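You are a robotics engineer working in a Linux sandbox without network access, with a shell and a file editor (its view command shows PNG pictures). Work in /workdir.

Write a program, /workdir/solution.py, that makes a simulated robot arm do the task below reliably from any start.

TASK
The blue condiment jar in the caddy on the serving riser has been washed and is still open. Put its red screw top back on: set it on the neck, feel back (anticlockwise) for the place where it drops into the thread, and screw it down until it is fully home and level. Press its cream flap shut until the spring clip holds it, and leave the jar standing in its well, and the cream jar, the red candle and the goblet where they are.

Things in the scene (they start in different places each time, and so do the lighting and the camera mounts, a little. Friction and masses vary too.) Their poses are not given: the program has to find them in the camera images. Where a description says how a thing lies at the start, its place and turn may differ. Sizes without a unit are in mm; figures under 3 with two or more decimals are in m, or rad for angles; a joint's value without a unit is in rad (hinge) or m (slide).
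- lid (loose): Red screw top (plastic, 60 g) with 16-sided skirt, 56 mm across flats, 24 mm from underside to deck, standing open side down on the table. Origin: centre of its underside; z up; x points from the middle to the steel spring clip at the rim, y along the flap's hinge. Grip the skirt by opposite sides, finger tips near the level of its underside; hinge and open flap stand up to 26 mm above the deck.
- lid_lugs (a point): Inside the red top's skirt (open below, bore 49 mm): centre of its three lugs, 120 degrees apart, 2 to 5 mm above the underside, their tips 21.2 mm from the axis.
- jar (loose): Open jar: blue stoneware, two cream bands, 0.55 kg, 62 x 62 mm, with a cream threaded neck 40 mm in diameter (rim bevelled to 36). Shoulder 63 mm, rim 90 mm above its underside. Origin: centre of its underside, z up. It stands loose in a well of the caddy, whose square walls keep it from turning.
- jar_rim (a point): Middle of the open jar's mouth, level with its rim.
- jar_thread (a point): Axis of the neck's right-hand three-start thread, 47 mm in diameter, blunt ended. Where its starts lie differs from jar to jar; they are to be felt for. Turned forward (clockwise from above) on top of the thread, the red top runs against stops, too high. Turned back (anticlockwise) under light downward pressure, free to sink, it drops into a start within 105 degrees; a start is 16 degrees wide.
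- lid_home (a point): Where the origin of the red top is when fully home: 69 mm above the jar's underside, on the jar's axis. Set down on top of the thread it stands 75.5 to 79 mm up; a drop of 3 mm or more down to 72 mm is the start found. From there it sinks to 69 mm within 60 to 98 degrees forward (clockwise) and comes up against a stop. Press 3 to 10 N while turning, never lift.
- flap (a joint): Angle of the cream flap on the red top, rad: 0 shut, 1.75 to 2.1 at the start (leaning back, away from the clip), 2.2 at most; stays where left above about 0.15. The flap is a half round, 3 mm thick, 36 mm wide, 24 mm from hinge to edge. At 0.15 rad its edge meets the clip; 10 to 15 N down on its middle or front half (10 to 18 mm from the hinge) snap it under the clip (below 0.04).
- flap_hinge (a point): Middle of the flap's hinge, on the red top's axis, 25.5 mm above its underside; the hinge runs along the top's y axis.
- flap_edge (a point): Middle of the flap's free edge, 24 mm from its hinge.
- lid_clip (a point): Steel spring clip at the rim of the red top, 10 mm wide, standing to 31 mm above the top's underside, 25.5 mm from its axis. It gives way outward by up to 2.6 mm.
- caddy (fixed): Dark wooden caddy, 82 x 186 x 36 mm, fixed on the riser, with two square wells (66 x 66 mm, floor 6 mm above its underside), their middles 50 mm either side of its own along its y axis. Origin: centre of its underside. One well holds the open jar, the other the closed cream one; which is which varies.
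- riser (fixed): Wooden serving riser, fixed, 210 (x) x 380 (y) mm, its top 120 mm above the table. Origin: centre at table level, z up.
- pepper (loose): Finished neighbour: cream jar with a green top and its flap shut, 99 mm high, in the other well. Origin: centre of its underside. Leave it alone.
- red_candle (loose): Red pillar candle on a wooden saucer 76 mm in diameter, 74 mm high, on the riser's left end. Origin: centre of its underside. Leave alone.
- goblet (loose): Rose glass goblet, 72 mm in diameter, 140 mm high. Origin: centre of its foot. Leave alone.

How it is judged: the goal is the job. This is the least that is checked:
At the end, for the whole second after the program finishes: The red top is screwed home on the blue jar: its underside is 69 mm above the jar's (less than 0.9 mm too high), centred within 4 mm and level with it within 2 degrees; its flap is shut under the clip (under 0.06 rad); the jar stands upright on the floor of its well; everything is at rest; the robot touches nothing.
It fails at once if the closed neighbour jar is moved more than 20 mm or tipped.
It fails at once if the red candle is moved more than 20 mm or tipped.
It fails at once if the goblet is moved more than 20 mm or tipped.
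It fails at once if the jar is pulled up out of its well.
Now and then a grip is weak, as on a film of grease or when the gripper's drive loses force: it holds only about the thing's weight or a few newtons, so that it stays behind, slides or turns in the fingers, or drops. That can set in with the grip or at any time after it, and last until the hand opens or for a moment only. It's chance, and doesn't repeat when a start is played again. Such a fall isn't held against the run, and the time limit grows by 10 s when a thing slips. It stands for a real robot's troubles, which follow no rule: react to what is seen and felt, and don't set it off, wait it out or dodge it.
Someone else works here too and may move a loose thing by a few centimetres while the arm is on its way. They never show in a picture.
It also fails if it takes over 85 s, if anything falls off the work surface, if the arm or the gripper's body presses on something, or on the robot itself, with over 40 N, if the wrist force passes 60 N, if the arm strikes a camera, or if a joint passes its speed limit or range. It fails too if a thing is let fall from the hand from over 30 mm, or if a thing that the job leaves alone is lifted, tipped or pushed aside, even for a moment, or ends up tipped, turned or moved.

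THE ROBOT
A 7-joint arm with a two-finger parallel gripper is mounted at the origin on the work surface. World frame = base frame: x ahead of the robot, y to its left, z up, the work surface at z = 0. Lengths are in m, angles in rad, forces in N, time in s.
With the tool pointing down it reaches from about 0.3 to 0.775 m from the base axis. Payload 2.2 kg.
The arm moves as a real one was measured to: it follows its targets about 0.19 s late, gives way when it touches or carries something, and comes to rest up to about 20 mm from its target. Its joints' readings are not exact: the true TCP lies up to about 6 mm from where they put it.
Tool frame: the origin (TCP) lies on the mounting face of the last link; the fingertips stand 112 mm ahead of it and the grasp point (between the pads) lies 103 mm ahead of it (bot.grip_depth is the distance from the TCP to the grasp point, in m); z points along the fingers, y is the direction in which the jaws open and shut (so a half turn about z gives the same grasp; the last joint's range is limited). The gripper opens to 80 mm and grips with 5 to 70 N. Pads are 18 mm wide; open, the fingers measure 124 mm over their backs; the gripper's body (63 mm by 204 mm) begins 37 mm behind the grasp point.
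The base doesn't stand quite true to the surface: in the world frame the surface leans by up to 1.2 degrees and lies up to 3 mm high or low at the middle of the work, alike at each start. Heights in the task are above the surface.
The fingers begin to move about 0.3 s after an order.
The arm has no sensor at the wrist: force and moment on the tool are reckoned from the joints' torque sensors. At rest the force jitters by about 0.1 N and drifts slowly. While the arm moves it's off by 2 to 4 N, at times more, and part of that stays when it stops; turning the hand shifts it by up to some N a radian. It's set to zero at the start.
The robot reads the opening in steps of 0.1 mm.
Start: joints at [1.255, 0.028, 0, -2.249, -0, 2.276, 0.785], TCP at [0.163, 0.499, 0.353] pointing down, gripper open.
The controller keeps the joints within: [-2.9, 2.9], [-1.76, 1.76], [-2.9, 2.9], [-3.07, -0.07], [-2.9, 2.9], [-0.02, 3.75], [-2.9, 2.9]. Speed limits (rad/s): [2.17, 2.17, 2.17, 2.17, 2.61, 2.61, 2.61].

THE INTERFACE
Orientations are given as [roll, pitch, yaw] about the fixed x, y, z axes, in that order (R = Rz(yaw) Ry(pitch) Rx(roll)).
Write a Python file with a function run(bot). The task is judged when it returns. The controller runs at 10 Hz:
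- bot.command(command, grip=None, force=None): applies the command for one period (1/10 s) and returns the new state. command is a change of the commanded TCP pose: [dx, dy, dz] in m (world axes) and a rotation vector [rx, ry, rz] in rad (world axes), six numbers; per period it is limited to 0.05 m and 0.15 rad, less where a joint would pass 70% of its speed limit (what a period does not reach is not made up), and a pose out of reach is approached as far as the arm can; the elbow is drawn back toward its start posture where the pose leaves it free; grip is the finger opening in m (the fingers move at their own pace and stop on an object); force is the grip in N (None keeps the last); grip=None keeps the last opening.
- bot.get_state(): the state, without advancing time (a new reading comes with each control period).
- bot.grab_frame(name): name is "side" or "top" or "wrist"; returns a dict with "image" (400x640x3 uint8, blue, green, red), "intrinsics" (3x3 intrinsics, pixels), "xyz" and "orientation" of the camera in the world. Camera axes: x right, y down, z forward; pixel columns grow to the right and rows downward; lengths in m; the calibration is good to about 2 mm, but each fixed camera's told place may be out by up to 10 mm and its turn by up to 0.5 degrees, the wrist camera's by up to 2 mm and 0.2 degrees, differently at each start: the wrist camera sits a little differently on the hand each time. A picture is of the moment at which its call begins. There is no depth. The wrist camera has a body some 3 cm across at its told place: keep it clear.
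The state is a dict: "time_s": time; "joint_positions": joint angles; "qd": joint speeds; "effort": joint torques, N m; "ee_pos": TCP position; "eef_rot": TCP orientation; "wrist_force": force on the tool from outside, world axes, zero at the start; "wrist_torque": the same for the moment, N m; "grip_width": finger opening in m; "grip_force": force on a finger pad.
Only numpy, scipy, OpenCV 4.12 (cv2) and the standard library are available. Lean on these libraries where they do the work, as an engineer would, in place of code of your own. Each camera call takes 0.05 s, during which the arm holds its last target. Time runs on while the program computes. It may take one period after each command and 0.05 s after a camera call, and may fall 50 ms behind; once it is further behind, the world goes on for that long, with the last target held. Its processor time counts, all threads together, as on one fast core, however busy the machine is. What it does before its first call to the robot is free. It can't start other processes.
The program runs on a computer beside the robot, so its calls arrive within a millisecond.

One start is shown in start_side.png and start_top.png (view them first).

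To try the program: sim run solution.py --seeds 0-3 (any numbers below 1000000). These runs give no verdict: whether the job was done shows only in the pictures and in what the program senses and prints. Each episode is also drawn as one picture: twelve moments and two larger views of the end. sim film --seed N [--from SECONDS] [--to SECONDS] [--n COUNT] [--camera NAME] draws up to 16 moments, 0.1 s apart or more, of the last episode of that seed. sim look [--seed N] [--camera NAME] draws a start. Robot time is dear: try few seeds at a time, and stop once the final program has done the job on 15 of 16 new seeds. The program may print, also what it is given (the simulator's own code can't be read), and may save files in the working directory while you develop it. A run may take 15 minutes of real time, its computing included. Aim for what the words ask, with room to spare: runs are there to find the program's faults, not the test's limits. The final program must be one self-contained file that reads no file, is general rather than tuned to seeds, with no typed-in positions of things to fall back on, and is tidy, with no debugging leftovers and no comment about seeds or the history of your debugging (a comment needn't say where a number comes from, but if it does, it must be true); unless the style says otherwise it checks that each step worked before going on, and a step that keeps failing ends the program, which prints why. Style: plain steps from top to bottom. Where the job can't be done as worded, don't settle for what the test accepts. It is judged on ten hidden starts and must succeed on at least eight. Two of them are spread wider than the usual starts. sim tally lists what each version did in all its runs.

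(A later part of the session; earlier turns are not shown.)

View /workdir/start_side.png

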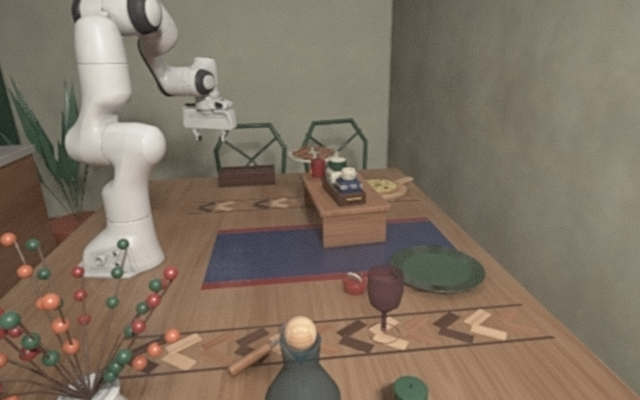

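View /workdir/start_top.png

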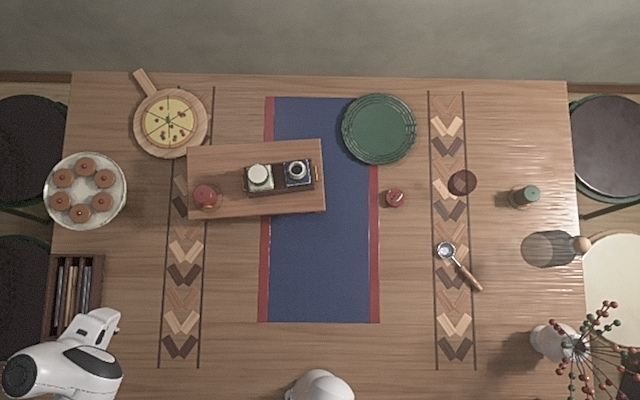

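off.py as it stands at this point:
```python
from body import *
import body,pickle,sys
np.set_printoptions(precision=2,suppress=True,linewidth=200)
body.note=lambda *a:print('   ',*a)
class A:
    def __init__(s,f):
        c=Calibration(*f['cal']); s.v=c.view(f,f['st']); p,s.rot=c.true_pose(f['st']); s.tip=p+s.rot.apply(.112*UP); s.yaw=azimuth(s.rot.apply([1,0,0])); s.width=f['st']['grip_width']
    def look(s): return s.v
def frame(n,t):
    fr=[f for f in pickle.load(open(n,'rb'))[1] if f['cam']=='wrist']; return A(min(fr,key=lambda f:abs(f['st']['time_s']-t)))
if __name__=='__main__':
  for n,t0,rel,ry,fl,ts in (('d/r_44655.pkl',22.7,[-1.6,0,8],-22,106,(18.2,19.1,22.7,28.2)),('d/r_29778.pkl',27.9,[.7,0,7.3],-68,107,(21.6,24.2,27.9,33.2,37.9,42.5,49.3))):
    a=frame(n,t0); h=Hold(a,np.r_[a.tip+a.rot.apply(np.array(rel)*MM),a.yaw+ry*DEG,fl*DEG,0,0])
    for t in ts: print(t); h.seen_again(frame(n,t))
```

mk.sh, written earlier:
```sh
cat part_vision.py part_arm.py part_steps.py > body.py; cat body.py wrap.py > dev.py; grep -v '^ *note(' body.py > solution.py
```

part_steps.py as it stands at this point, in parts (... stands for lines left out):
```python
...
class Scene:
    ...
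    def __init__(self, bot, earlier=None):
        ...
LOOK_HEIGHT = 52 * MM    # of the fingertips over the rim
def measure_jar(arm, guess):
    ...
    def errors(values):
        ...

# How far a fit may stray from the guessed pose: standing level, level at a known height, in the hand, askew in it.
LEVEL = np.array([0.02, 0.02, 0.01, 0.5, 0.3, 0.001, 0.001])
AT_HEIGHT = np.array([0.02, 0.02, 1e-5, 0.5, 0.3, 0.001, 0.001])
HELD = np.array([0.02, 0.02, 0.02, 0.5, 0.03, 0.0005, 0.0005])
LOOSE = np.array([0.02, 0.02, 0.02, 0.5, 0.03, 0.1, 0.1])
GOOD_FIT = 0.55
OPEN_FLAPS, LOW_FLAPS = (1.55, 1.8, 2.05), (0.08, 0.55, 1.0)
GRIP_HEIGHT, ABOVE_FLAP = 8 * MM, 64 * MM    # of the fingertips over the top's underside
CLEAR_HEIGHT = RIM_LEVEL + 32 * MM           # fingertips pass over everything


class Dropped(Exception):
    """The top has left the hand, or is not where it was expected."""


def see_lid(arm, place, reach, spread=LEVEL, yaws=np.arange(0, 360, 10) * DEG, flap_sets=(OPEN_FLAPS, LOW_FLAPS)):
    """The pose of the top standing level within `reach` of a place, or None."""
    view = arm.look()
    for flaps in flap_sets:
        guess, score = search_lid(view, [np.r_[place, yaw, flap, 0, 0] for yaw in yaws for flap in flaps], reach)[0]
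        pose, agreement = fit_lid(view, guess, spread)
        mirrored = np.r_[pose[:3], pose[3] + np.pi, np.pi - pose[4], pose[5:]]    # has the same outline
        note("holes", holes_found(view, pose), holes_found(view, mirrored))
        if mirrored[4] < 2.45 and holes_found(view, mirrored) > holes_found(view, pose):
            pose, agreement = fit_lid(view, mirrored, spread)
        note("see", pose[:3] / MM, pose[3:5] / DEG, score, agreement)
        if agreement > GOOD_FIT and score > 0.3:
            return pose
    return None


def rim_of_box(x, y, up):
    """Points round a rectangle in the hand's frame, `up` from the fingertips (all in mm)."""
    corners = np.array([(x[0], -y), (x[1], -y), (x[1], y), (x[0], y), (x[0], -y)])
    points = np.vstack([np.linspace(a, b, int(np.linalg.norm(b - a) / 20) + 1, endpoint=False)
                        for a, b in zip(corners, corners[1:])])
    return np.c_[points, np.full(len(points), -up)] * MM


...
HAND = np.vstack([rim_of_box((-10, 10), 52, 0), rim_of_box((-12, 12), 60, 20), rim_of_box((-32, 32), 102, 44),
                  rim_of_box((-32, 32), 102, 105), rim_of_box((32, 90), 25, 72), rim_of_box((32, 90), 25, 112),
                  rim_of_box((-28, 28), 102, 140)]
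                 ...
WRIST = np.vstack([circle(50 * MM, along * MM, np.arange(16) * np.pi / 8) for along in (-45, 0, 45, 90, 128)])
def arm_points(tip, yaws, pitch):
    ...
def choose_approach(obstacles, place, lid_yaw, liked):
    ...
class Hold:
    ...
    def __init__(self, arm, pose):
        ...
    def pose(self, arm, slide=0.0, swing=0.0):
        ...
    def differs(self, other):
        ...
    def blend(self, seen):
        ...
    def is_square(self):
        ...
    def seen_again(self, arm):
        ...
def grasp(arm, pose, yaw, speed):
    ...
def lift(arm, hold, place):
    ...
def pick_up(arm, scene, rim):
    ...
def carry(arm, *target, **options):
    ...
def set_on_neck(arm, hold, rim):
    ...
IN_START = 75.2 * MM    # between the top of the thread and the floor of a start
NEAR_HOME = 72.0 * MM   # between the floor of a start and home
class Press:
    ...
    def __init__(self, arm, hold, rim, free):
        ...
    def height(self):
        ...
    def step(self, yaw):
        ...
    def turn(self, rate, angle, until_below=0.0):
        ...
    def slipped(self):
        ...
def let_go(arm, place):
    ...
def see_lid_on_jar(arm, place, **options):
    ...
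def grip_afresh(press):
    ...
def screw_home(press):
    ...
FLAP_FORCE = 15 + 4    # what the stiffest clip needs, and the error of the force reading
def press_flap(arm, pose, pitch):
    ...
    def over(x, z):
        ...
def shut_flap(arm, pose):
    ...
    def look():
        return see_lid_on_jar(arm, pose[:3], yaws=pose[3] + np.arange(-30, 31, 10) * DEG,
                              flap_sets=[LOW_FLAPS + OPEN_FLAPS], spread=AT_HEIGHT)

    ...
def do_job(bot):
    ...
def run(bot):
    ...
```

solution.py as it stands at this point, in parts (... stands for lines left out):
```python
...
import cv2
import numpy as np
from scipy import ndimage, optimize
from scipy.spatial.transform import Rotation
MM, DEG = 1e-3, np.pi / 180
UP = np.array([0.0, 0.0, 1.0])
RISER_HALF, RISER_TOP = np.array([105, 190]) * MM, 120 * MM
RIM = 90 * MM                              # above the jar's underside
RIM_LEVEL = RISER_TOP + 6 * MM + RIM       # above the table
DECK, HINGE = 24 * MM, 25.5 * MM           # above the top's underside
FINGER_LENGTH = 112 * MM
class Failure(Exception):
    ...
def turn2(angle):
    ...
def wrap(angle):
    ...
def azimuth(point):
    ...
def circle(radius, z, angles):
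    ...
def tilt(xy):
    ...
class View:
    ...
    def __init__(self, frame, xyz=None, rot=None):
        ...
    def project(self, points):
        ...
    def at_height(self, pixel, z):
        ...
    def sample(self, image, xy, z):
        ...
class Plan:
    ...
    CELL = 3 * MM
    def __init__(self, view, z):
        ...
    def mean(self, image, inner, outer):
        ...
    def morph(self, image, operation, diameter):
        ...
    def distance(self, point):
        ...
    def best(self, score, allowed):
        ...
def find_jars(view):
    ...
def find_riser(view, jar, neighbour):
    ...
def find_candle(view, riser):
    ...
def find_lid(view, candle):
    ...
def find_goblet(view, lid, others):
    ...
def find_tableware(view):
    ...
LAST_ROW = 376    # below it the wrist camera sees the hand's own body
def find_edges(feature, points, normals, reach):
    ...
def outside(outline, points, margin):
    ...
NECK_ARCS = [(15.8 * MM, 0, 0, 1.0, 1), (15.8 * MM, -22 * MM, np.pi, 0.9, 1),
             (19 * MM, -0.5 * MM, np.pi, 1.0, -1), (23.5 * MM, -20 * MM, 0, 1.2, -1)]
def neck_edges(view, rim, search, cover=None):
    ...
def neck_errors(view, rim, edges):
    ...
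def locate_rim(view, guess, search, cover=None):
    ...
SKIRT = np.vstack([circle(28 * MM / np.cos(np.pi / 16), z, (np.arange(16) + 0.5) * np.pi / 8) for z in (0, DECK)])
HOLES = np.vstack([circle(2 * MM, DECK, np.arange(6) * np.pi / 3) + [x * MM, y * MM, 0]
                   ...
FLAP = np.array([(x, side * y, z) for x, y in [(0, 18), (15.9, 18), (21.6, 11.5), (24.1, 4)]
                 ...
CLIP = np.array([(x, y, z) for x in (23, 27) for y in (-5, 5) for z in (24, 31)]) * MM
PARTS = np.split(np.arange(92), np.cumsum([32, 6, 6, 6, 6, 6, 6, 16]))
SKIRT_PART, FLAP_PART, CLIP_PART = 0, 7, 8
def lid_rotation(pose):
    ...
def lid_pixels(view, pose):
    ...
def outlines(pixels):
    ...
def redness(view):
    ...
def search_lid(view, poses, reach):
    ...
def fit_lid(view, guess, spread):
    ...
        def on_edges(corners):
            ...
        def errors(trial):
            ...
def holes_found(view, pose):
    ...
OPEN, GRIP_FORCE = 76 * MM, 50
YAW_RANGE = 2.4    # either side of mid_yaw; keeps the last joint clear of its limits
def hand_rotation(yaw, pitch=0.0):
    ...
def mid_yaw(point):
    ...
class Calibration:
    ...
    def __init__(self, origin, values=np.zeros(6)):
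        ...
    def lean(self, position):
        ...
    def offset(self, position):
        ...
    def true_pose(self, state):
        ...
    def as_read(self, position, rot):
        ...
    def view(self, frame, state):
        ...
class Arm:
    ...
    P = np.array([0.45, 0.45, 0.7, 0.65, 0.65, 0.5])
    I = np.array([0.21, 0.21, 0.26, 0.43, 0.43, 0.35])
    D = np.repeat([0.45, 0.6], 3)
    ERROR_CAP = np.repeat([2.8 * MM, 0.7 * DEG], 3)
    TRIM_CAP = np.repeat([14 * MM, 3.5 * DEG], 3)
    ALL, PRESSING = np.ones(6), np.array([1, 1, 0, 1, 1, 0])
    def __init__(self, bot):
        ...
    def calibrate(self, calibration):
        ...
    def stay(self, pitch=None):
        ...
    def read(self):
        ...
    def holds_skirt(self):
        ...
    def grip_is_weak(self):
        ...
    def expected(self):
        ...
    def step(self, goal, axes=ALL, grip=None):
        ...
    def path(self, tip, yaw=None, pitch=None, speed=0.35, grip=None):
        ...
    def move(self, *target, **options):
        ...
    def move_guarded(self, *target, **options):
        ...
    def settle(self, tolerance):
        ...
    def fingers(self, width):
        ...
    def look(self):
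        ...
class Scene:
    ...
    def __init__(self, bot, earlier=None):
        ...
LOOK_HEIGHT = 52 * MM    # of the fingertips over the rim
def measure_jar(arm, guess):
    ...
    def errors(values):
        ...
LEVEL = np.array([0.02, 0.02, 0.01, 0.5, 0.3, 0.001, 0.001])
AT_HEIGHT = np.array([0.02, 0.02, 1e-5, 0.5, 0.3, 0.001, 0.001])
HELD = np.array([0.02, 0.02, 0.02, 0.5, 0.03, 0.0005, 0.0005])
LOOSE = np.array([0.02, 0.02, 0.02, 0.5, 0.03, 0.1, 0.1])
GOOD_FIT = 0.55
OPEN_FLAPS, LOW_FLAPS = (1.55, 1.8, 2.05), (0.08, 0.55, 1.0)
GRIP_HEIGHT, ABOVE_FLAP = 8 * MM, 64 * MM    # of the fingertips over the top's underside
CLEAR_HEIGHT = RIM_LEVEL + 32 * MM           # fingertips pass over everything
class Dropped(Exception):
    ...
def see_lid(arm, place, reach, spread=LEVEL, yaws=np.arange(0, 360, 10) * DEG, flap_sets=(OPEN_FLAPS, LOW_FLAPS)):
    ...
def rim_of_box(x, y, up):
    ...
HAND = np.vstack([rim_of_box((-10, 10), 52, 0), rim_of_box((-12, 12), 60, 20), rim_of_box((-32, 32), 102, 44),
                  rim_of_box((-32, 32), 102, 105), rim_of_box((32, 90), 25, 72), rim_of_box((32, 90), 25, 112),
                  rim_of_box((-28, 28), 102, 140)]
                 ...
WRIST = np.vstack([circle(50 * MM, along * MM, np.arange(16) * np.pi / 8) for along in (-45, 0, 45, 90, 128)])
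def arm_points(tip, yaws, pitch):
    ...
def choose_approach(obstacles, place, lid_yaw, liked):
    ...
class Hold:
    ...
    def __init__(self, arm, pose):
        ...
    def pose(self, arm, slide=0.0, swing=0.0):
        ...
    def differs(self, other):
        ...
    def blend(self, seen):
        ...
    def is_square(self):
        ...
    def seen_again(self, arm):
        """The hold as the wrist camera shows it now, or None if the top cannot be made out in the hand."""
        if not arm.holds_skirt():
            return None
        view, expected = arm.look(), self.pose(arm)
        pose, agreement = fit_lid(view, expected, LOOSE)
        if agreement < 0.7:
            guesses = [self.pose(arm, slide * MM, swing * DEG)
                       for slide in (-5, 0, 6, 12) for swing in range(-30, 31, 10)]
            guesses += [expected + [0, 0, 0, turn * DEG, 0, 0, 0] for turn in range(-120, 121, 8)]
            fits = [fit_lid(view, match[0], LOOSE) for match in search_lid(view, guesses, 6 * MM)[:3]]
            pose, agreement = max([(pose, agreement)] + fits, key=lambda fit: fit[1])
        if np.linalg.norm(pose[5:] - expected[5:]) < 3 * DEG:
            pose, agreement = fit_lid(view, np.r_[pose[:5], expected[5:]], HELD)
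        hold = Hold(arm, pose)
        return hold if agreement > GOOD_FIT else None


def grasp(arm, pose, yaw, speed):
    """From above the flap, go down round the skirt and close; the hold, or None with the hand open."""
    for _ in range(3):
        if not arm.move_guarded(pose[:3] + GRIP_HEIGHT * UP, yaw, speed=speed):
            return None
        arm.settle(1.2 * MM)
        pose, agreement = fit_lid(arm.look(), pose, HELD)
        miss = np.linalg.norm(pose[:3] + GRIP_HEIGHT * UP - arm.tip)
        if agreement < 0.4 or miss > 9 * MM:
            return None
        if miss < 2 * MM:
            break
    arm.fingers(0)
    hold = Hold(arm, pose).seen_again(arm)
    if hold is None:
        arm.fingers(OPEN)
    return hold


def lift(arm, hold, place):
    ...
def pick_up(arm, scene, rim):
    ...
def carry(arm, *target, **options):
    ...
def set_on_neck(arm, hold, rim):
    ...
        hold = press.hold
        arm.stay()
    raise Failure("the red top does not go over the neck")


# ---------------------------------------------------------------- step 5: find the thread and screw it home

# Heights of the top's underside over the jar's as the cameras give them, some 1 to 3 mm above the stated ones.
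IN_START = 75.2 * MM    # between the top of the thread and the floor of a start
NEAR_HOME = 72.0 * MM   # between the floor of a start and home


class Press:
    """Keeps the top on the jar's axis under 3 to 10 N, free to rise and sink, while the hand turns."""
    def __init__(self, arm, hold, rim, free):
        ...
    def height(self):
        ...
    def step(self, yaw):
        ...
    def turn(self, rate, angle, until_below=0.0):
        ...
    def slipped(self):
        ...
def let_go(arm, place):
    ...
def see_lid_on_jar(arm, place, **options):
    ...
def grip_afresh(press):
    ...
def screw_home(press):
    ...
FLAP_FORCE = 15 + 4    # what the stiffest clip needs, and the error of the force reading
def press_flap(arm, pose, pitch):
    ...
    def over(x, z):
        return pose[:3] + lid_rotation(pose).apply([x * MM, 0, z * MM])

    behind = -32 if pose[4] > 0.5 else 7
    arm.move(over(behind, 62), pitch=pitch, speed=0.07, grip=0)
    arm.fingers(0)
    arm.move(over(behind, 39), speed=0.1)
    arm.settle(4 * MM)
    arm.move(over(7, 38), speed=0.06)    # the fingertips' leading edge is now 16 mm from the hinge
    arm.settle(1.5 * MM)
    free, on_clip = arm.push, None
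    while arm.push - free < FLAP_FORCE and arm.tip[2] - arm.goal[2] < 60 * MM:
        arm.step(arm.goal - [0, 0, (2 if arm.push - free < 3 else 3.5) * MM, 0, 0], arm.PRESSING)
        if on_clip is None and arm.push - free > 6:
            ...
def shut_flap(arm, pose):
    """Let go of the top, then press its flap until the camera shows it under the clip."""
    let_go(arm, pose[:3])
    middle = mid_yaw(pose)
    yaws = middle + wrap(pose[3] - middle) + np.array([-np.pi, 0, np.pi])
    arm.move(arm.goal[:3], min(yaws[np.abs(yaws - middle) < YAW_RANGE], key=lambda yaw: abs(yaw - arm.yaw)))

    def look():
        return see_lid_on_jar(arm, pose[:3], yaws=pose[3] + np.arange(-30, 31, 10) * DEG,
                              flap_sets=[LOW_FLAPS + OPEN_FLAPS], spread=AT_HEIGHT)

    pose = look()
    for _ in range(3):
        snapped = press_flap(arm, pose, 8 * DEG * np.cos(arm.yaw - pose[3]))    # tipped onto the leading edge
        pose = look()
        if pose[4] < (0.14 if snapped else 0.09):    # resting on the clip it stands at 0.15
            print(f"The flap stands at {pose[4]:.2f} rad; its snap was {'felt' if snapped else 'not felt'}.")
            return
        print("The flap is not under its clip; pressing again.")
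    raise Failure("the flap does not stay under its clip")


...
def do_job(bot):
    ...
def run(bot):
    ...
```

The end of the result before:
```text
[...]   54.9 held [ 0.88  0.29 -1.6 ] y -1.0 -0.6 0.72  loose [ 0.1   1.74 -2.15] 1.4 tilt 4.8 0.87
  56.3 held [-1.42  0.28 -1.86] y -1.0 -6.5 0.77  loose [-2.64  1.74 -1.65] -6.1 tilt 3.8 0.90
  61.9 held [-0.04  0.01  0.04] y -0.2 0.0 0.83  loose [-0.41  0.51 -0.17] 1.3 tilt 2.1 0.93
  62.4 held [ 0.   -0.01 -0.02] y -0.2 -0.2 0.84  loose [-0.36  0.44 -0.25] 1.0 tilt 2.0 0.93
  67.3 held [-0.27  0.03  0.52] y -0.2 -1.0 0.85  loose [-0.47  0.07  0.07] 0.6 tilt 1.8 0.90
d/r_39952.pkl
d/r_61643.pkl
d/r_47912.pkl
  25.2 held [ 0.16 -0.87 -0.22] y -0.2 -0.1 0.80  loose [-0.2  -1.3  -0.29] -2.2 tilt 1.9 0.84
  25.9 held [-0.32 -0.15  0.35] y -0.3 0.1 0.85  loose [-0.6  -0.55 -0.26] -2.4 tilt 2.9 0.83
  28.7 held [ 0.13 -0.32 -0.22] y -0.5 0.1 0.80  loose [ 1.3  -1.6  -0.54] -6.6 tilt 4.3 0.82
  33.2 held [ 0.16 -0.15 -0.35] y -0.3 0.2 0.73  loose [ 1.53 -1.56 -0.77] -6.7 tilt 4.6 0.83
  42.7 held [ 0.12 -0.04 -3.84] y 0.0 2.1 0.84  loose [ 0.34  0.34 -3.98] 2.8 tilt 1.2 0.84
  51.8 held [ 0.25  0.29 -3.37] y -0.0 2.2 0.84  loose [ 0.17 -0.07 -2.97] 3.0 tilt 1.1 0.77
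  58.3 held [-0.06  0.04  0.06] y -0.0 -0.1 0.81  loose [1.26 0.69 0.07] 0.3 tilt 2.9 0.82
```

```bash
cd /workdir && python3 - <<'E'
s=open('part_steps.py').read()
old=s[s.index("        pose, agreement = fit_lid(view, expected, LOOSE)"):s.index("        hold = Hold(arm, pose)\n        note(\"held\"")]
new='''        pose, agreement = fit_lid(view, expected, HELD)
        fits = [fit_lid(view, expected, LOOSE)]
        if max(agreement, fits[0][1]) < 0.7:
            guesses = [self.pose(arm, slide * MM, swing * DEG)
                       for slide in (-5, 0, 6, 12) for swing in range(-30, 31, 10)]
            guesses += [expected + [0, 0, 0, turn * DEG, 0, 0, 0] for turn in range(-120, 121, 8)]
            fits += [fit_lid(view, match[0], LOOSE) for match in search_lid(view, guesses, 6 * MM)[:3]]
        best = max(fits, key=lambda fit: fit[1])
        note("loose", (best[0] - expected)[:3] / MM, (best[0] - expected)[3:] / DEG, best[1], agreement)
        if best[1] > agreement + 0.12:    # a freer fit may agree a little better without being truer
            pose, agreement = best
            if np.linalg.norm(pose[5:] - expected[5:]) < 3 * DEG:
                pose, agreement = fit_lid(view, np.r_[pose[:5], expected[5:]], HELD)
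'''
s=s.replace(old,new)
for a,b in [("on_clip is None and arm.push - free > 6:","on_clip is None and arm.push - free > 4:"),
("    pose = look()\n    for _ in range(3):\n        snapped = press_flap","    pose, snapped = look(), False\n    for _ in range(3):\n        snapped |= press_flap"),
("some 1 to 3 mm above the stated ones","which is up to 3 mm above the stated ones")]:
    assert s.count(a)==1,a; s=s.replace(a,b)
open('part_steps.py','w').write(s)
E
sh mk.sh; awk 'length>120' solution.py
cat > t9.py <<'E'
from off import *
import glob,os
A.holds_skirt=Arm.holds_skirt
body.note=lambda *a:0
for n in sorted(glob.glob('d/r_*.pkl'),key=os.path.getmtime)[-14:]:
    log,fr,m=pickle.load(open(n,'rb')); fr=[f for f in fr if f['cam']=='wrist']
    F=lambda t:A(min(fr,key=lambda f:abs(f['st']['time_s']-t)))
    pose=hold=None; out=[]
    for k,(t,w) in enumerate(m):
        if w=='see': ts=t
        if w=='grasp':
            a=F(ts); g=F(t); pose=see_lid(a,g.tip-GRIP_HEIGHT*UP,.02); hold=None
            if pose is not None: pose,_=fit_lid(g.look(),pose,HELD)
        if w=='loose' and pose is not None:
            a=F(t)
            if hold is None: hold=Hold(a,pose).seen_again(a); continue
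            h=hold.seen_again(a)
            if h is None: out.append('%.1f none'%t)
            elif h.differs(hold): out.append('%.1f moved %s'%(t,(h.offset-hold.offset)/MM)); hold=h
        if w=='press':
            t1=[a for a,b in m[k:] if b=='pressed'][0]; L=[l for l in log if t-.01<=l['time_s']<=t1+.01]
            f=np.array([l['wrist_force'][2] for l in L]); z=np.array([l['tip'][2] for l in L]); i=np.flatnonzero(f-f[0]>4)
            out.append('snap %.1f'%((z[i[0]]-z[-1])/MM))
    print(n,out)
E
python3 t9.py
```

```text
d/r_44655.pkl ['28.2 moved [-2.81  0.17 -0.75]', 'snap 4.4']
d/r_71034.pkl ['snap 4.0']
d/r_91843.pkl ['snap 4.4']
d/r_91098.pkl ['snap 4.4']
d/r_79243.pkl ['snap 4.4']
d/r_37998.pkl ['snap 3.6']
d/r_70314.pkl ['snap 3.3']
d/r_29778.pkl ['snap 4.3']
d/r_57529.pkl ['snap 4.1']
d/r_53807.pkl ['snap 4.1']
d/r_87740.pkl ['18.1 moved [-1.47  0.23  2.45]', '56.3 moved [-3.53  0.47  0.94]', 'snap 4.9']
d/r_39952.pkl ['snap 0.7', 'snap 3.9']
d/r_61643.pkl ['snap 4.2']
d/r_47912.pkl ['42.7 moved [ 0.12 -0.04 -3.84]', '51.8 moved [ 0.25  0.29 -3.37]', 'snap 4.0']
```

```bash
cd /workdir && md5sum solution.py; sim run solution.py --seeds 204-207 | tee final.txt | sed -E 's/peaks \(.*limit\)//'
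```

```text
c9b701823f226f17af79623754428e72  solution.py
seed 204: ran (45.75 s, 0.3 s of it while the program computed)
  : {'wrist_N': 21.51, 'joint_speed': 0.48}
  printed:
    The top sank from 73.8 to 71.2 mm and met its stop.
    The flap stands at 0.03 rad; its snap was felt.
    Done: the top is screwed home and its flap is shut.
seed 205: ran (51.44 s, 0.54 s of it while the program computed)
  : {'wrist_N': 22.83, 'joint_speed': 0.5}; upsets: ['lid was moved 21 mm at 14.2 s']
  printed:
    The top sank from 74.2 to 71.3 mm and met its stop.
    The flap stands at -0.02 rad; its snap was felt.
    Done: the top is screwed home and its flap is shut.
seed 206: ran (48.84 s, 0.74 s of it while the program computed)
  : {'wrist_N': 22.0, 'joint_speed': 0.45}; upsets: ['lid was moved 22 mm at 13.7 s']
  printed:
    The top sank from 74.1 to 71.1 mm and met its stop.
    The flap stands at 0.03 rad; its snap was felt.
    Done: the top is screwed home and its flap is shut.
seed 207: ran (43.37 s, 0.42 s of it while the program computed)
  : {'wrist_N': 20.68, 'joint_speed': 0.45}; upsets: ['lid was moved 16 mm at 11.9 s']
  printed:
    The top sank from 72.7 to 69.9 mm and met its stop.
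    The flap stands at -0.03 rad; its snap was felt.
    Done: the top is screwed home and its flap is shut.
seed 204 drawn, picture: /workdir/pics/film_29_204.png
seed 205 drawn, picture: /workdir/pics/film_29_205.png
seed 206 drawn, picture: /workdir/pics/film_29_206.png
seed 207 drawn, picture: /workdir/pics/film_29_207.png
4 run
```

```bash
cd /workdir && sim run solution.py --seeds 208-211 | tee -a final.txt | sed -E 's/peaks \(.*limit\)//'
```

```text
seed 208: ran (53.83 s, 0.63 s of it while the program computed)
  : {'wrist_N': 24.32, 'joint_speed': 0.48}
  printed:
    The grip on the top is failing; taking it again.
    The top sank from 74.4 to 71.7 mm and met its stop.
    The flap stands at 0.07 rad; its snap was felt.
    Done: the top is screwed home and its flap is shut.
seed 209: ran (72.1 s, 0.55 s of it while the program computed)
  : {'wrist_N': 24.61, 'joint_speed': 0.54}
  printed:
    The top sank from 75.1 to 72.5 mm and met its stop.
    The flap is not under its clip; pressing again.
    The flap is not under its clip; pressing again.
    The flap is not under its clip; pressing again.
    Stopped: the flap does not stay under its clip
seed 210: ran (46.95 s, 0.75 s of it while the program computed)
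  : {'wrist_N': 23.64, 'joint_speed': 0.45}; upsets: ['lid was moved 23 mm at 13.7 s']
  printed:
    The top sank from 74.5 to 71.8 mm and met its stop.
    The flap stands at 0.01 rad; its snap was felt.
    Done: the top is screwed home and its flap is shut.
seed 211: ran (48.88 s, 0.58 s of it while the program computed)
  : {'wrist_N': 21.27, 'joint_speed': 0.45}; upsets: ['lid was moved 22 mm at 13.8 s']
  printed:
    The top sank from 73.5 to 70.6 mm and met its stop.
    The flap stands at 0.04 rad; its snap was felt.
    Done: the top is screwed home and its flap is shut.
seed 208 drawn, picture: /workdir/pics/film_33_208.png
seed 209 drawn, picture: /workdir/pics/film_33_209.png
seed 210 drawn, picture: /workdir/pics/film_33_210.png
seed 211 drawn, picture: /workdir/pics/film_33_211.png
4 run
```

View /workdir/pics/film_33_209.png

```bash
cd /workdir && sim film --seed 209 --from 40 --to 56 --n 16 --camera wrist
```

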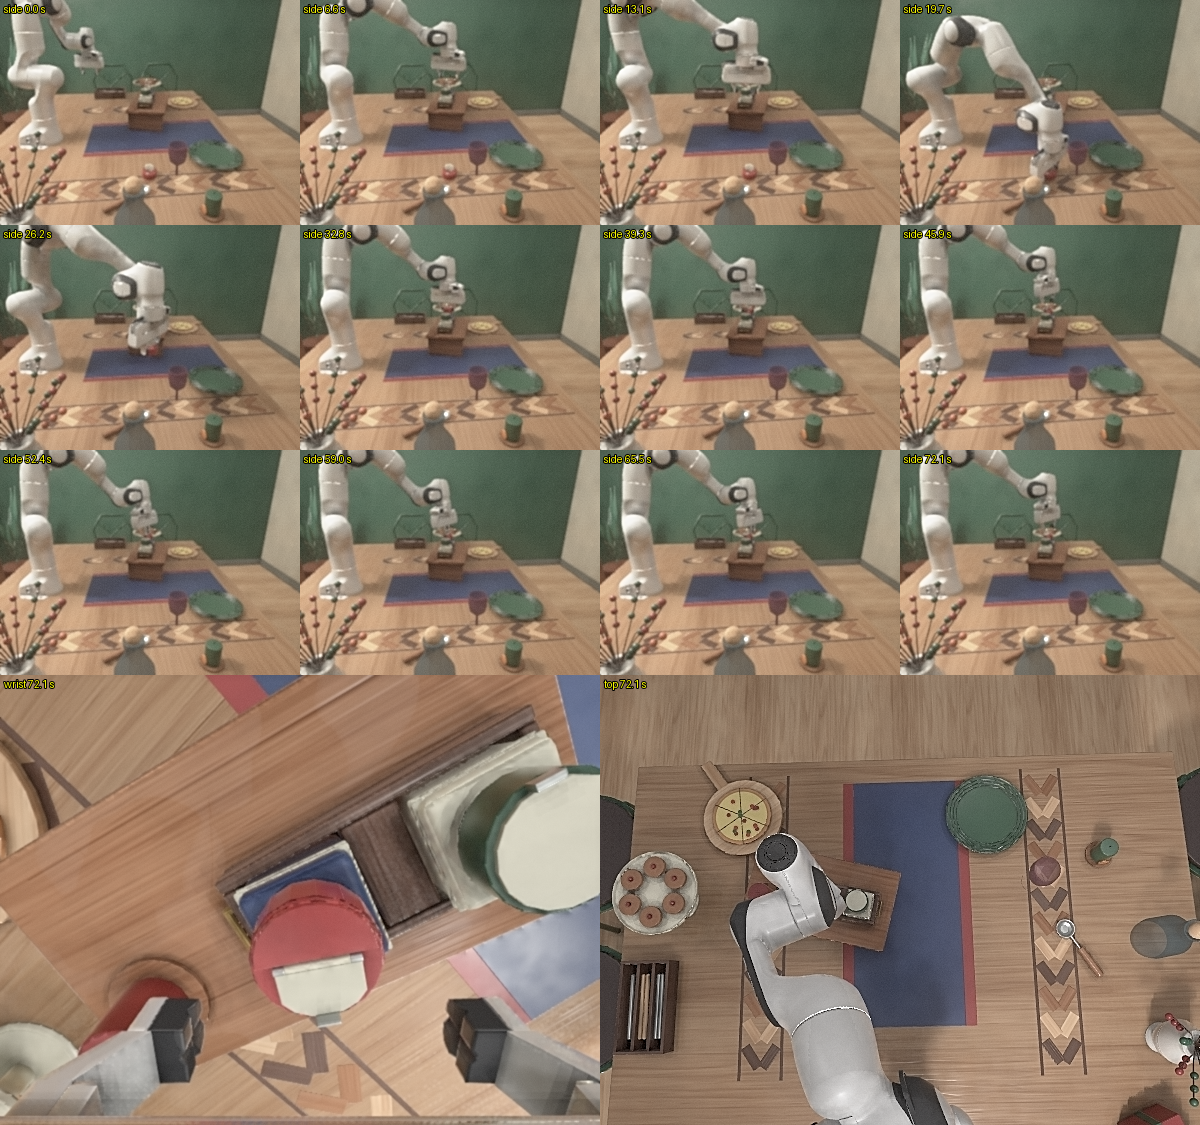

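```text
picture: /workdir/pics/part_0_209.png
```

```bash
cd /workdir && sim run dev.py --seeds 209 > out.txt; cat out.txt >> all.txt; grep -v -E ' (rim|holes|lower|press|loose)( |$)|drawn' out.txt | cut -c1-220
```

```text
seed 209: ran (71.78 s, 0.33 s of it while the program computed)
  peaks (forces smoothed over 0.04 s; joint_speed as a share of its limit): {'wrist_N': 25.53, 'joint_speed': 0.54}
  printed:
     10.1 calib [533.86 213.15 220.99] [ 0.59 -1.45  0.43  0.66] [-1.65 -0.1 ] 0.97
     10.1 approach [142.51   0.    19.87] upright room 19.87
     14.9 see [ 493.34 -346.51    4.99] [251.7  103.46] 0.6 0.77
     14.9 shift [ 0.86 12.15  4.99] error [ 4.66 -4.53]
     14.9 approach [142.41   0.    15.99] upright room 15.99
     17.8 see [ 493.92 -346.74    1.47] [252.28 101.73] 0.72 0.96
     21.1 grasp [ 493.29 -347.16    3.04] 252.16 0.92 2.63
     23.4 grasp [ 493.38 -347.13    2.95] 252.16 0.92 1.42
     24.1 held [ 1.55 -0.17  7.28] 109.53 0.0 0.95 55.5
     24.9 held [ 1.43 -0.11  7.33] 109.47 -0.0 0.93 55.5
     29.7 held [ 1.48 -0.2   6.86] 109.65 -0.0 0.94 55.5
     29.7 rim2 [0.27 0.44 0.  ] 1.0
     33.4 held [ 1.24 -0.22  7.09] 109.51 -0.0 0.92 55.5
     33.4 touch 78.43 0.43 False
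     33.4 back 78.43
     36.3 held [ 1.08 -0.19  7.26] 109.48 -0.0 0.95 55.5
     36.3 dropped sunk 73.74 137.47 False
     41.0 held [ 0.72 -0.24  7.28] 110.09 -0.0 0.91 55.5
     41.0 forward stop 71.23 30.62 False
    The top sank from 73.7 to 71.2 mm and met its stop.
     44.6 see [535.35 212.8  202.22] [151.04  98.39] 0.76 0.91
     50.5 pressed [-1.41 -0.08 26.92] 3.21
     52.5 see [534.26 213.1  202.21] [150.23  77.31] 0.86 0.7
     52.5 flap 77.31 True
    The flap is not under its clip; pressing again.
     59.6 pressed [-2.09 -0.74 26.58] 0.85
     61.6 see [534.82 213.35 202.21] [150.65  76.35] 0.86 0.74
     61.6 flap 76.35 True
    The flap is not under its clip; pressing again.
     68.4 pressed [-2.14 -0.71 26.67] 0.76
     70.4 see [534.98 213.   202.21] [151.24  75.7 ] 0.86 0.73
     70.4 flap 75.7 True
    The flap is not under its clip; pressing again.
    Stopped: the flap does not stay under its clip
    weak []
    log d/r_69595.pkl
1 run
```

```bash
cd /workdir && cp body.py body_old.py && python3 - <<'E'
s=open('part_steps.py').read()
old=s[s.index("def see_lid(arm"):s.index("def rim_of_box")]
new='''def see_lid(arm, place, reach, spread=LEVEL, yaws=np.arange(0, 360, 10) * DEG, flap_sets=FLAP_SETS):
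    """The pose of the top standing level within `reach` of a place, or None.

    Quite different flap angles can have much the same outline, so each set of angles is fitted by itself.
    """
    view = arm.look()
    best, best_agreement = None, GOOD_FIT
    for flaps in flap_sets:
        guess, score = search_lid(view, [np.r_[place, yaw, flap, 0, 0] for yaw in yaws for flap in flaps], reach)[0]
        pose, agreement = fit_lid(view, guess, spread)
        mirrored = np.r_[pose[:3], pose[3] + np.pi, np.pi - pose[4], pose[5:]]    # has the same outline
        if mirrored[4] < 2.45 and holes_found(view, mirrored) > holes_found(view, pose):
            pose, agreement = fit_lid(view, mirrored, spread)
        note("see", pose[:3] / MM, pose[3:5] / DEG, score, agreement)
        if agreement > best_agreement and score > 0.3:
            best, best_agreement = pose, agreement
    return best


'''
s=s.replace(old,new)
s=s.replace("OPEN_FLAPS, LOW_FLAPS = (1.55, 1.8, 2.05), (0.08, 0.55, 1.0)","FLAP_SETS = [(1.55, 1.8, 2.05), (0.55, 1.0), (0.1,)]")
s=s.replace('''yaws=pose[3] + np.arange(-30, 31, 10) * DEG,
                              flap_sets=[LOW_FLAPS + OPEN_FLAPS], spread=AT_HEIGHT)''','''yaws=pose[3] + np.arange(-30, 31, 10) * DEG, spread=AT_HEIGHT)''')
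open('part_steps.py','w').write(s)
E
sh mk.sh
cat > t10.py <<'E'
from off import *
import glob,os,time,body_old
rec=[]
body.note=lambda *a:rec.append(a); body_old.note=lambda *a:0
T=[]
for n in sorted(glob.glob('d/r_*.pkl'),key=os.path.getmtime)[-15:]:
    log,fr,m=pickle.load(open(n,'rb')); fr=[f for f in fr if f['cam']=='wrist']; print(n)
    home=max([t for t,w in m if w=='forward']+[0]) or 999; yaw=None
    for t in sorted({t for t,w in m if w=='see'}):
        f=min(fr,key=lambda f:abs(f['st']['time_s']-t)); a=A(f); rim=f['cal'][0]-.112*UP
        onjar=np.linalg.norm((a.tip-rim)[:2])<.04; hover=not onjar and a.tip[2]>.15
        place=np.r_[rim[:2],rim[2]-.0192] if onjar else np.r_[a.tip[:2],rim[2]-RIM_LEVEL]
        kw=dict(spread=AT_HEIGHT) if hover or t>home else {}
        if t>home and yaw is not None: kw['yaws']=yaw+np.arange(-30,31,10)*DEG
        reach=.012 if onjar else .08 if hover else .05
        rec.clear(); t0=time.process_time(); p=see_lid(a,place,reach,**kw); T.append(time.process_time()-t0)
        if t>home and yaw is None and p is not None: yaw=p[3]
        print('  %.1f'%t,'hover' if hover else 'home' if t>home else 'jar' if onjar else 'mid',None if p is None else p[3:5]/DEG,' | '.join('%4.0f %4.0f s%.2f a%.2f'%(*r[2],r[3],r[4]) for r in rec))
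print(max(T),np.mean(T))
E
python3 t10.py
```

```text
d/r_44655.pkl
  12.4 hover [350.32 107.28]  350  107 s0.55 a0.78 |  272   22 s0.57 a0.37 |  272    3 s0.59 a0.38
  14.1 mid [351.1  105.12]  351  105 s0.70 a0.93 |  351  105 s0.68 a0.94 |  174    1 s0.65 a0.69
  30.1 jar [ 37.83 105.88]   38  106 s0.70 a0.95 |  398  106 s0.68 a0.95 |  219  -12 s0.65 a0.73
  41.6 home [318.95 109.08]  319  109 s0.70 a0.78 |  319  109 s0.74 a0.79 |  141   10 s0.74 a0.75
  51.8 home [318.92  -7.2 ]  330   81 s0.24 a0.31 |  320   27 s0.73 a0.69 |  319   -7 s0.83 a0.72
d/r_71034.pkl
  12.9 hover [202.41  56.73]  202   57 s0.58 a0.95 |  202   56 s0.72 a0.93 |  203  -25 s0.65 a0.90
  15.3 mid [ 22.35 122.13]   22  122 s0.68 a0.97 |  382  122 s0.75 a0.97 |  382  122 s0.71 a0.97
  35.2 home [ -0.1 124.1]   -0  124 s0.74 a0.95 |  360  124 s0.81 a0.95 |  360  124 s0.77 a0.95
  45.2 home [ 1.51 -0.43]   27  116 s0.21 a0.15 |    1   21 s0.68 a0.81 |    2   -0 s0.78 a0.86
d/r_91843.pkl
  12.0 hover [393.27  62.92]  393   63 s0.62 a0.86 |   33   63 s0.67 a0.84 |   90    3 s0.65 a0.28
  16.0 mid [213.73 116.77]  214  117 s0.80 a0.97 |  214  117 s0.85 a0.97 |  214  117 s0.78 a0.97
  31.8 jar [222.75 115.76]  223  116 s0.69 a0.93 |  223  116 s0.45 a0.93 |  222  -19 s0.37 a0.86
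  44.0 home [175.09 114.99]  175  115 s0.68 a0.98 |  175  115 s0.45 a0.98 |  175    2 s0.39 a0.80
  52.0 home [176.04   5.35]  175   74 s0.79 a0.89 |  176   74 s0.88 a0.88 |  176    5 s0.89 a0.94
d/r_91098.pkl
  13.5 hover [358.16  63.65]  358   64 s0.59 a0.74 |   -2   64 s0.56 a0.74 |  173   -3 s0.48 a0.30
  15.3 mid [178.82 110.39]  179  110 s0.66 a0.86 |  188   33 s0.48 a0.15 |  190    5 s0.46 a0.19
  36.0 home [194.95 111.78]  195  112 s0.67 a0.92 |  194   10 s0.44 a0.71 |  191  -15 s0.43 a0.75
  44.2 home [195.89   5.07]  195   75 s0.80 a0.87 |  195   75 s0.89 a0.91 |  196    5 s0.89 a0.94
d/r_79243.pkl
  12.5 hover [235.86  64.52]  236   65 s0.53 a0.87 |  236   64 s0.64 a0.87 |  272    9 s0.61 a0.34
  14.3 mid [ 55.62 114.19]   56  114 s0.66 a0.89 |  416  114 s0.72 a0.89 |  235   -5 s0.69 a0.48
  34.4 home [ 44.97 114.14]   45  114 s0.70 a0.98 |  405  114 s0.79 a0.98 |  225   12 s0.76 a0.79
  42.6 home [45.95 19.31]  265   91 s0.24 a0.24 |   46   19 s0.74 a0.87 |   46    2 s0.84 a0.85
d/r_37998.pkl
  13.3 hover [308.6  119.03]  309  119 s0.58 a0.83 |  309  119 s0.64 a0.84 |  272   12 s0.61 a0.28
  15.5 mid [309.26 117.26]  309  117 s0.70 a0.99 |  309  117 s0.63 a0.99 |  272   15 s0.63 a0.25
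  39.7 home [321.52 115.81]  322  116 s0.73 a0.97 |  333    1 s0.46 a0.20 |  322   14 s0.45 a0.62
  47.1 home [322.88   3.35]  322   74 s0.78 a0.86 |  322   74 s0.87 a0.85 |  323    3 s0.85 a0.93
d/r_70314.pkl
  12.9 hover [226.43  61.73]  226   62 s0.57 a0.79 |  226   62 s0.60 a0.79 |  227   61 s0.49 a0.78
  14.6 mid [406.66 115.62]   47  116 s0.70 a0.97 |  407  116 s0.66 a0.98 |  225  -20 s0.49 a0.56
  38.3 home [121.46 112.81]  121  113 s0.68 a0.99 |  481  113 s0.42 a0.99 |  122  -18 s0.44 a0.86
  46.0 home [121.15   4.16]  121   74 s0.75 a0.85 |  121   74 s0.85 a0.85 |  121    4 s0.87 a0.92
d/r_29778.pkl
  14.1 hover [232.73  71.23]  233   71 s0.55 a0.96 |  233   71 s0.60 a0.96 |  232  -39 s0.50 a0.93
  17.8 mid [ 53.24 107.7 ]   53  108 s0.68 a0.98 |  413  108 s0.62 a0.98 |  234  -21 s0.58 a0.88
  33.5 jar [422.4  105.12]   62  105 s0.72 a0.92 |  422  105 s0.73 a0.92 |  242   -4 s0.70 a0.74
  45.7 home [363.02 108.67]    3  108 s0.68 a0.88 |  363  109 s0.75 a0.90 |  184    9 s0.74 a0.80
  54.0 home [363.97  -2.11]  583   59 s0.25 a0.20 |  365   23 s0.74 a0.77 |  364   -2 s0.84 a0.79
d/r_57529.pkl
  11.9 hover [316.31  57.76]  316   58 s0.51 a0.82 |  316   58 s0.58 a0.81 |   93    3 s0.55 a0.23
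  17.0 mid [496.77 119.85]  137  120 s0.71 a0.92 |  497  120 s0.74 a0.92 |  313  -15 s0.67 a0.73
  32.4 jar [128.06 119.86]  128  120 s0.69 a0.97 |  488  120 s0.69 a0.96 |  488  120 s0.54 a0.96
  44.6 home [408.45 122.17]   49  122 s0.73 a0.99 |  408  122 s0.75 a0.99 |  409  122 s0.72 a0.99
  53.0 home [408.82   7.96]  619   81 s0.30 a0.23 |  409    8 s0.63 a0.86 |  408    1 s0.73 a0.86
d/r_53807.pkl
  12.1 hover [373.92  71.06]  374   71 s0.56 a0.81 |   14   71 s0.56 a0.80 |  272   -7 s0.52 a0.27
  16.5 mid [194.27 108.67]  194  109 s0.69 a0.96 |  194  109 s0.58 a0.96 |  106   11 s0.45 a0.69
  33.4 jar [168.71 106.97]  169  107 s0.68 a0.97 |  255   32 s0.49 a0.30 |  255   11 s0.47 a0.28
  47.7 home [ 74.05 110.  ]   74  110 s0.70 a0.97 |  434  110 s0.73 a0.96 |  253   12 s0.70 a0.84
  55.7 home [74.83  1.07]   85  106 s0.32 a0.24 |   75    1 s0.53 a0.87 |   75    0 s0.63 a0.86
d/r_87740.pkl
  13.1 hover [243.19  59.55]  243   60 s0.57 a0.97 |  243   60 s0.70 a0.99 |  244  -32 s0.60 a0.95
  14.8 mid [423.93 118.16]   64  118 s0.65 a0.95 |  424  118 s0.65 a0.95 |  424  118 s0.60 a0.95
  21.4 mid [ 63.24 118.43]   63  118 s0.65 a0.93 |  423  118 s0.66 a0.93 |  423  118 s0.61 a0.93
  39.0 jar [461.01 116.68]  101  117 s0.63 a0.92 |  461  117 s0.62 a0.93 |  461  117 s0.45 a0.92
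  40.8 jar [101.66 115.65]  102  116 s0.67 a0.92 |  462  116 s0.61 a0.89 |  282  -18 s0.45 a0.59
  59.0 jar [154.69 118.49]  155  118 s0.69 a0.90 |  515  118 s0.67 a0.88 |  515  118 s0.52 a0.87
  71.3 home [410.41 126.87]   50  127 s0.74 a0.89 |  410  127 s0.79 a0.89 |  410  127 s0.76 a0.89
  79.4 home [412.85  -2.91]  624   86 s0.26 a0.35 |  410   26 s0.65 a0.68 |  413   -3 s0.74 a0.75
d/r_39952.pkl
  13.1 hover [270.88  64.63]  271   65 s0.61 a0.81 |  271   65 s0.64 a0.81 |  271   64 s0.48 a0.81
  15.3 mid [451.9  113.83]   92  114 s0.62 a0.93 |  452  114 s0.55 a0.94 |   95   -0 s0.46 a0.26
  16.6 hover [ 91.16 116.5 ]   91  117 s0.59 a0.80 |  451  116 s0.61 a0.80 |   96    1 s0.47 a0.23
  18.4 mid [ 92.59 113.7 ]   93  114 s0.69 a0.92 |  453  114 s0.63 a0.91 |  229    4 s0.49 a0.61
  44.3 home [ 90.73 113.31]   91  113 s0.74 a0.98 |  451  113 s0.70 a0.98 |  270   18 s0.67 a0.88
  51.5 home [92.67 14.48]   87  125 s0.34 a0.22 |   93   14 s0.49 a0.91 |   93   14 s0.57 a0.89
  58.1 home [92.76  1.08]   89  119 s0.34 a0.19 |   93    1 s0.51 a0.88 |   93   -1 s0.59 a0.84
d/r_61643.pkl
  12.5 hover [236.95 107.15]  237  107 s0.59 a0.77 |  271   19 s0.58 a0.29 |  271   11 s0.60 a0.31
  14.3 mid [236.5  101.68]  236  102 s0.70 a0.94 |  272   22 s0.59 a0.28 |  272   13 s0.61 a0.28
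  34.5 home [178.93 102.54]  179  103 s0.69 a0.95 |  180  -39 s0.48 a0.92 |  178  -19 s0.47 a0.82
  42.3 home [178.23   3.91]  179   76 s0.78 a0.84 |  179   76 s0.88 a0.84 |  178    4 s0.88 a0.88
d/r_47912.pkl
  11.8 hover [105.81 118.81]  106  119 s0.58 a0.75 |   92   19 s0.67 a0.35 |   92    4 s0.67 a0.35
  14.2 mid [106.66  94.69]  107   95 s0.66 a0.79 |   92   39 s0.73 a0.25 |   92   24 s0.71 a0.29
  16.4 hover [106.68 116.22]  107  116 s0.55 a0.79 |   91   30 s0.64 a0.32 |   92    3 s0.66 a0.30
  20.4 mid [106.44 112.86]  106  113 s0.82 a0.97 |   92   64 s0.76 a0.19 |   92    6 s0.74 a0.23
  38.2 jar [ 87.5 117.6]   88  118 s0.70 a0.93 |  447  117 s0.70 a0.93 |  265   -8 s0.67 a0.75
  45.7 jar [123.4  124.01]  123  124 s0.72 a0.92 |  484  124 s0.72 a0.92 |  283   21 s0.62 a0.69
  55.3 jar [416.09 128.56]   56  128 s0.73 a0.94 |  416  129 s0.78 a0.95 |  416  129 s0.75 a0.94
  62.9 home [384.87 129.2 ]   25  129 s0.70 a0.90 |  385  129 s0.80 a0.91 |  385  129 s0.77 a0.90
  72.3 home [385.02   6.68]  613   73 s0.24 a0.26 |  385    7 s0.71 a0.90 |  384    1 s0.80 a0.87
d/r_69595.pkl
  14.9 hover [251.78 103.81]  252  104 s0.60 a0.79 |  283   32 s0.45 a0.33 |  287    7 s0.45 a0.36
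  17.8 mid [252.27 101.75]  252  102 s0.75 a0.96 |  516  116 s0.46 a0.27 |   66   -6 s0.46 a0.23
  44.6 home [150.86  97.8 ]  151   98 s0.78 a0.91 |  151   52 s0.62 a0.66 |  151  -17 s0.62 a0.87
  52.5 home [150.72   8.66]  150   70 s0.76 a0.92 |  151    9 s0.90 a0.92 |  151    8 s0.88 a0.86
  61.6 home [150.48  69.35]  150   69 s0.76 a0.91 |  151    9 s0.90 a0.86 |  151    9 s0.89 a0.85
  70.4 home [151.83   9.07]  151   69 s0.76 a0.91 |  152    9 s0.90 a0.94 |  152    9 s0.89 a0.87
1.632124035000004 0.9774758689113926
```

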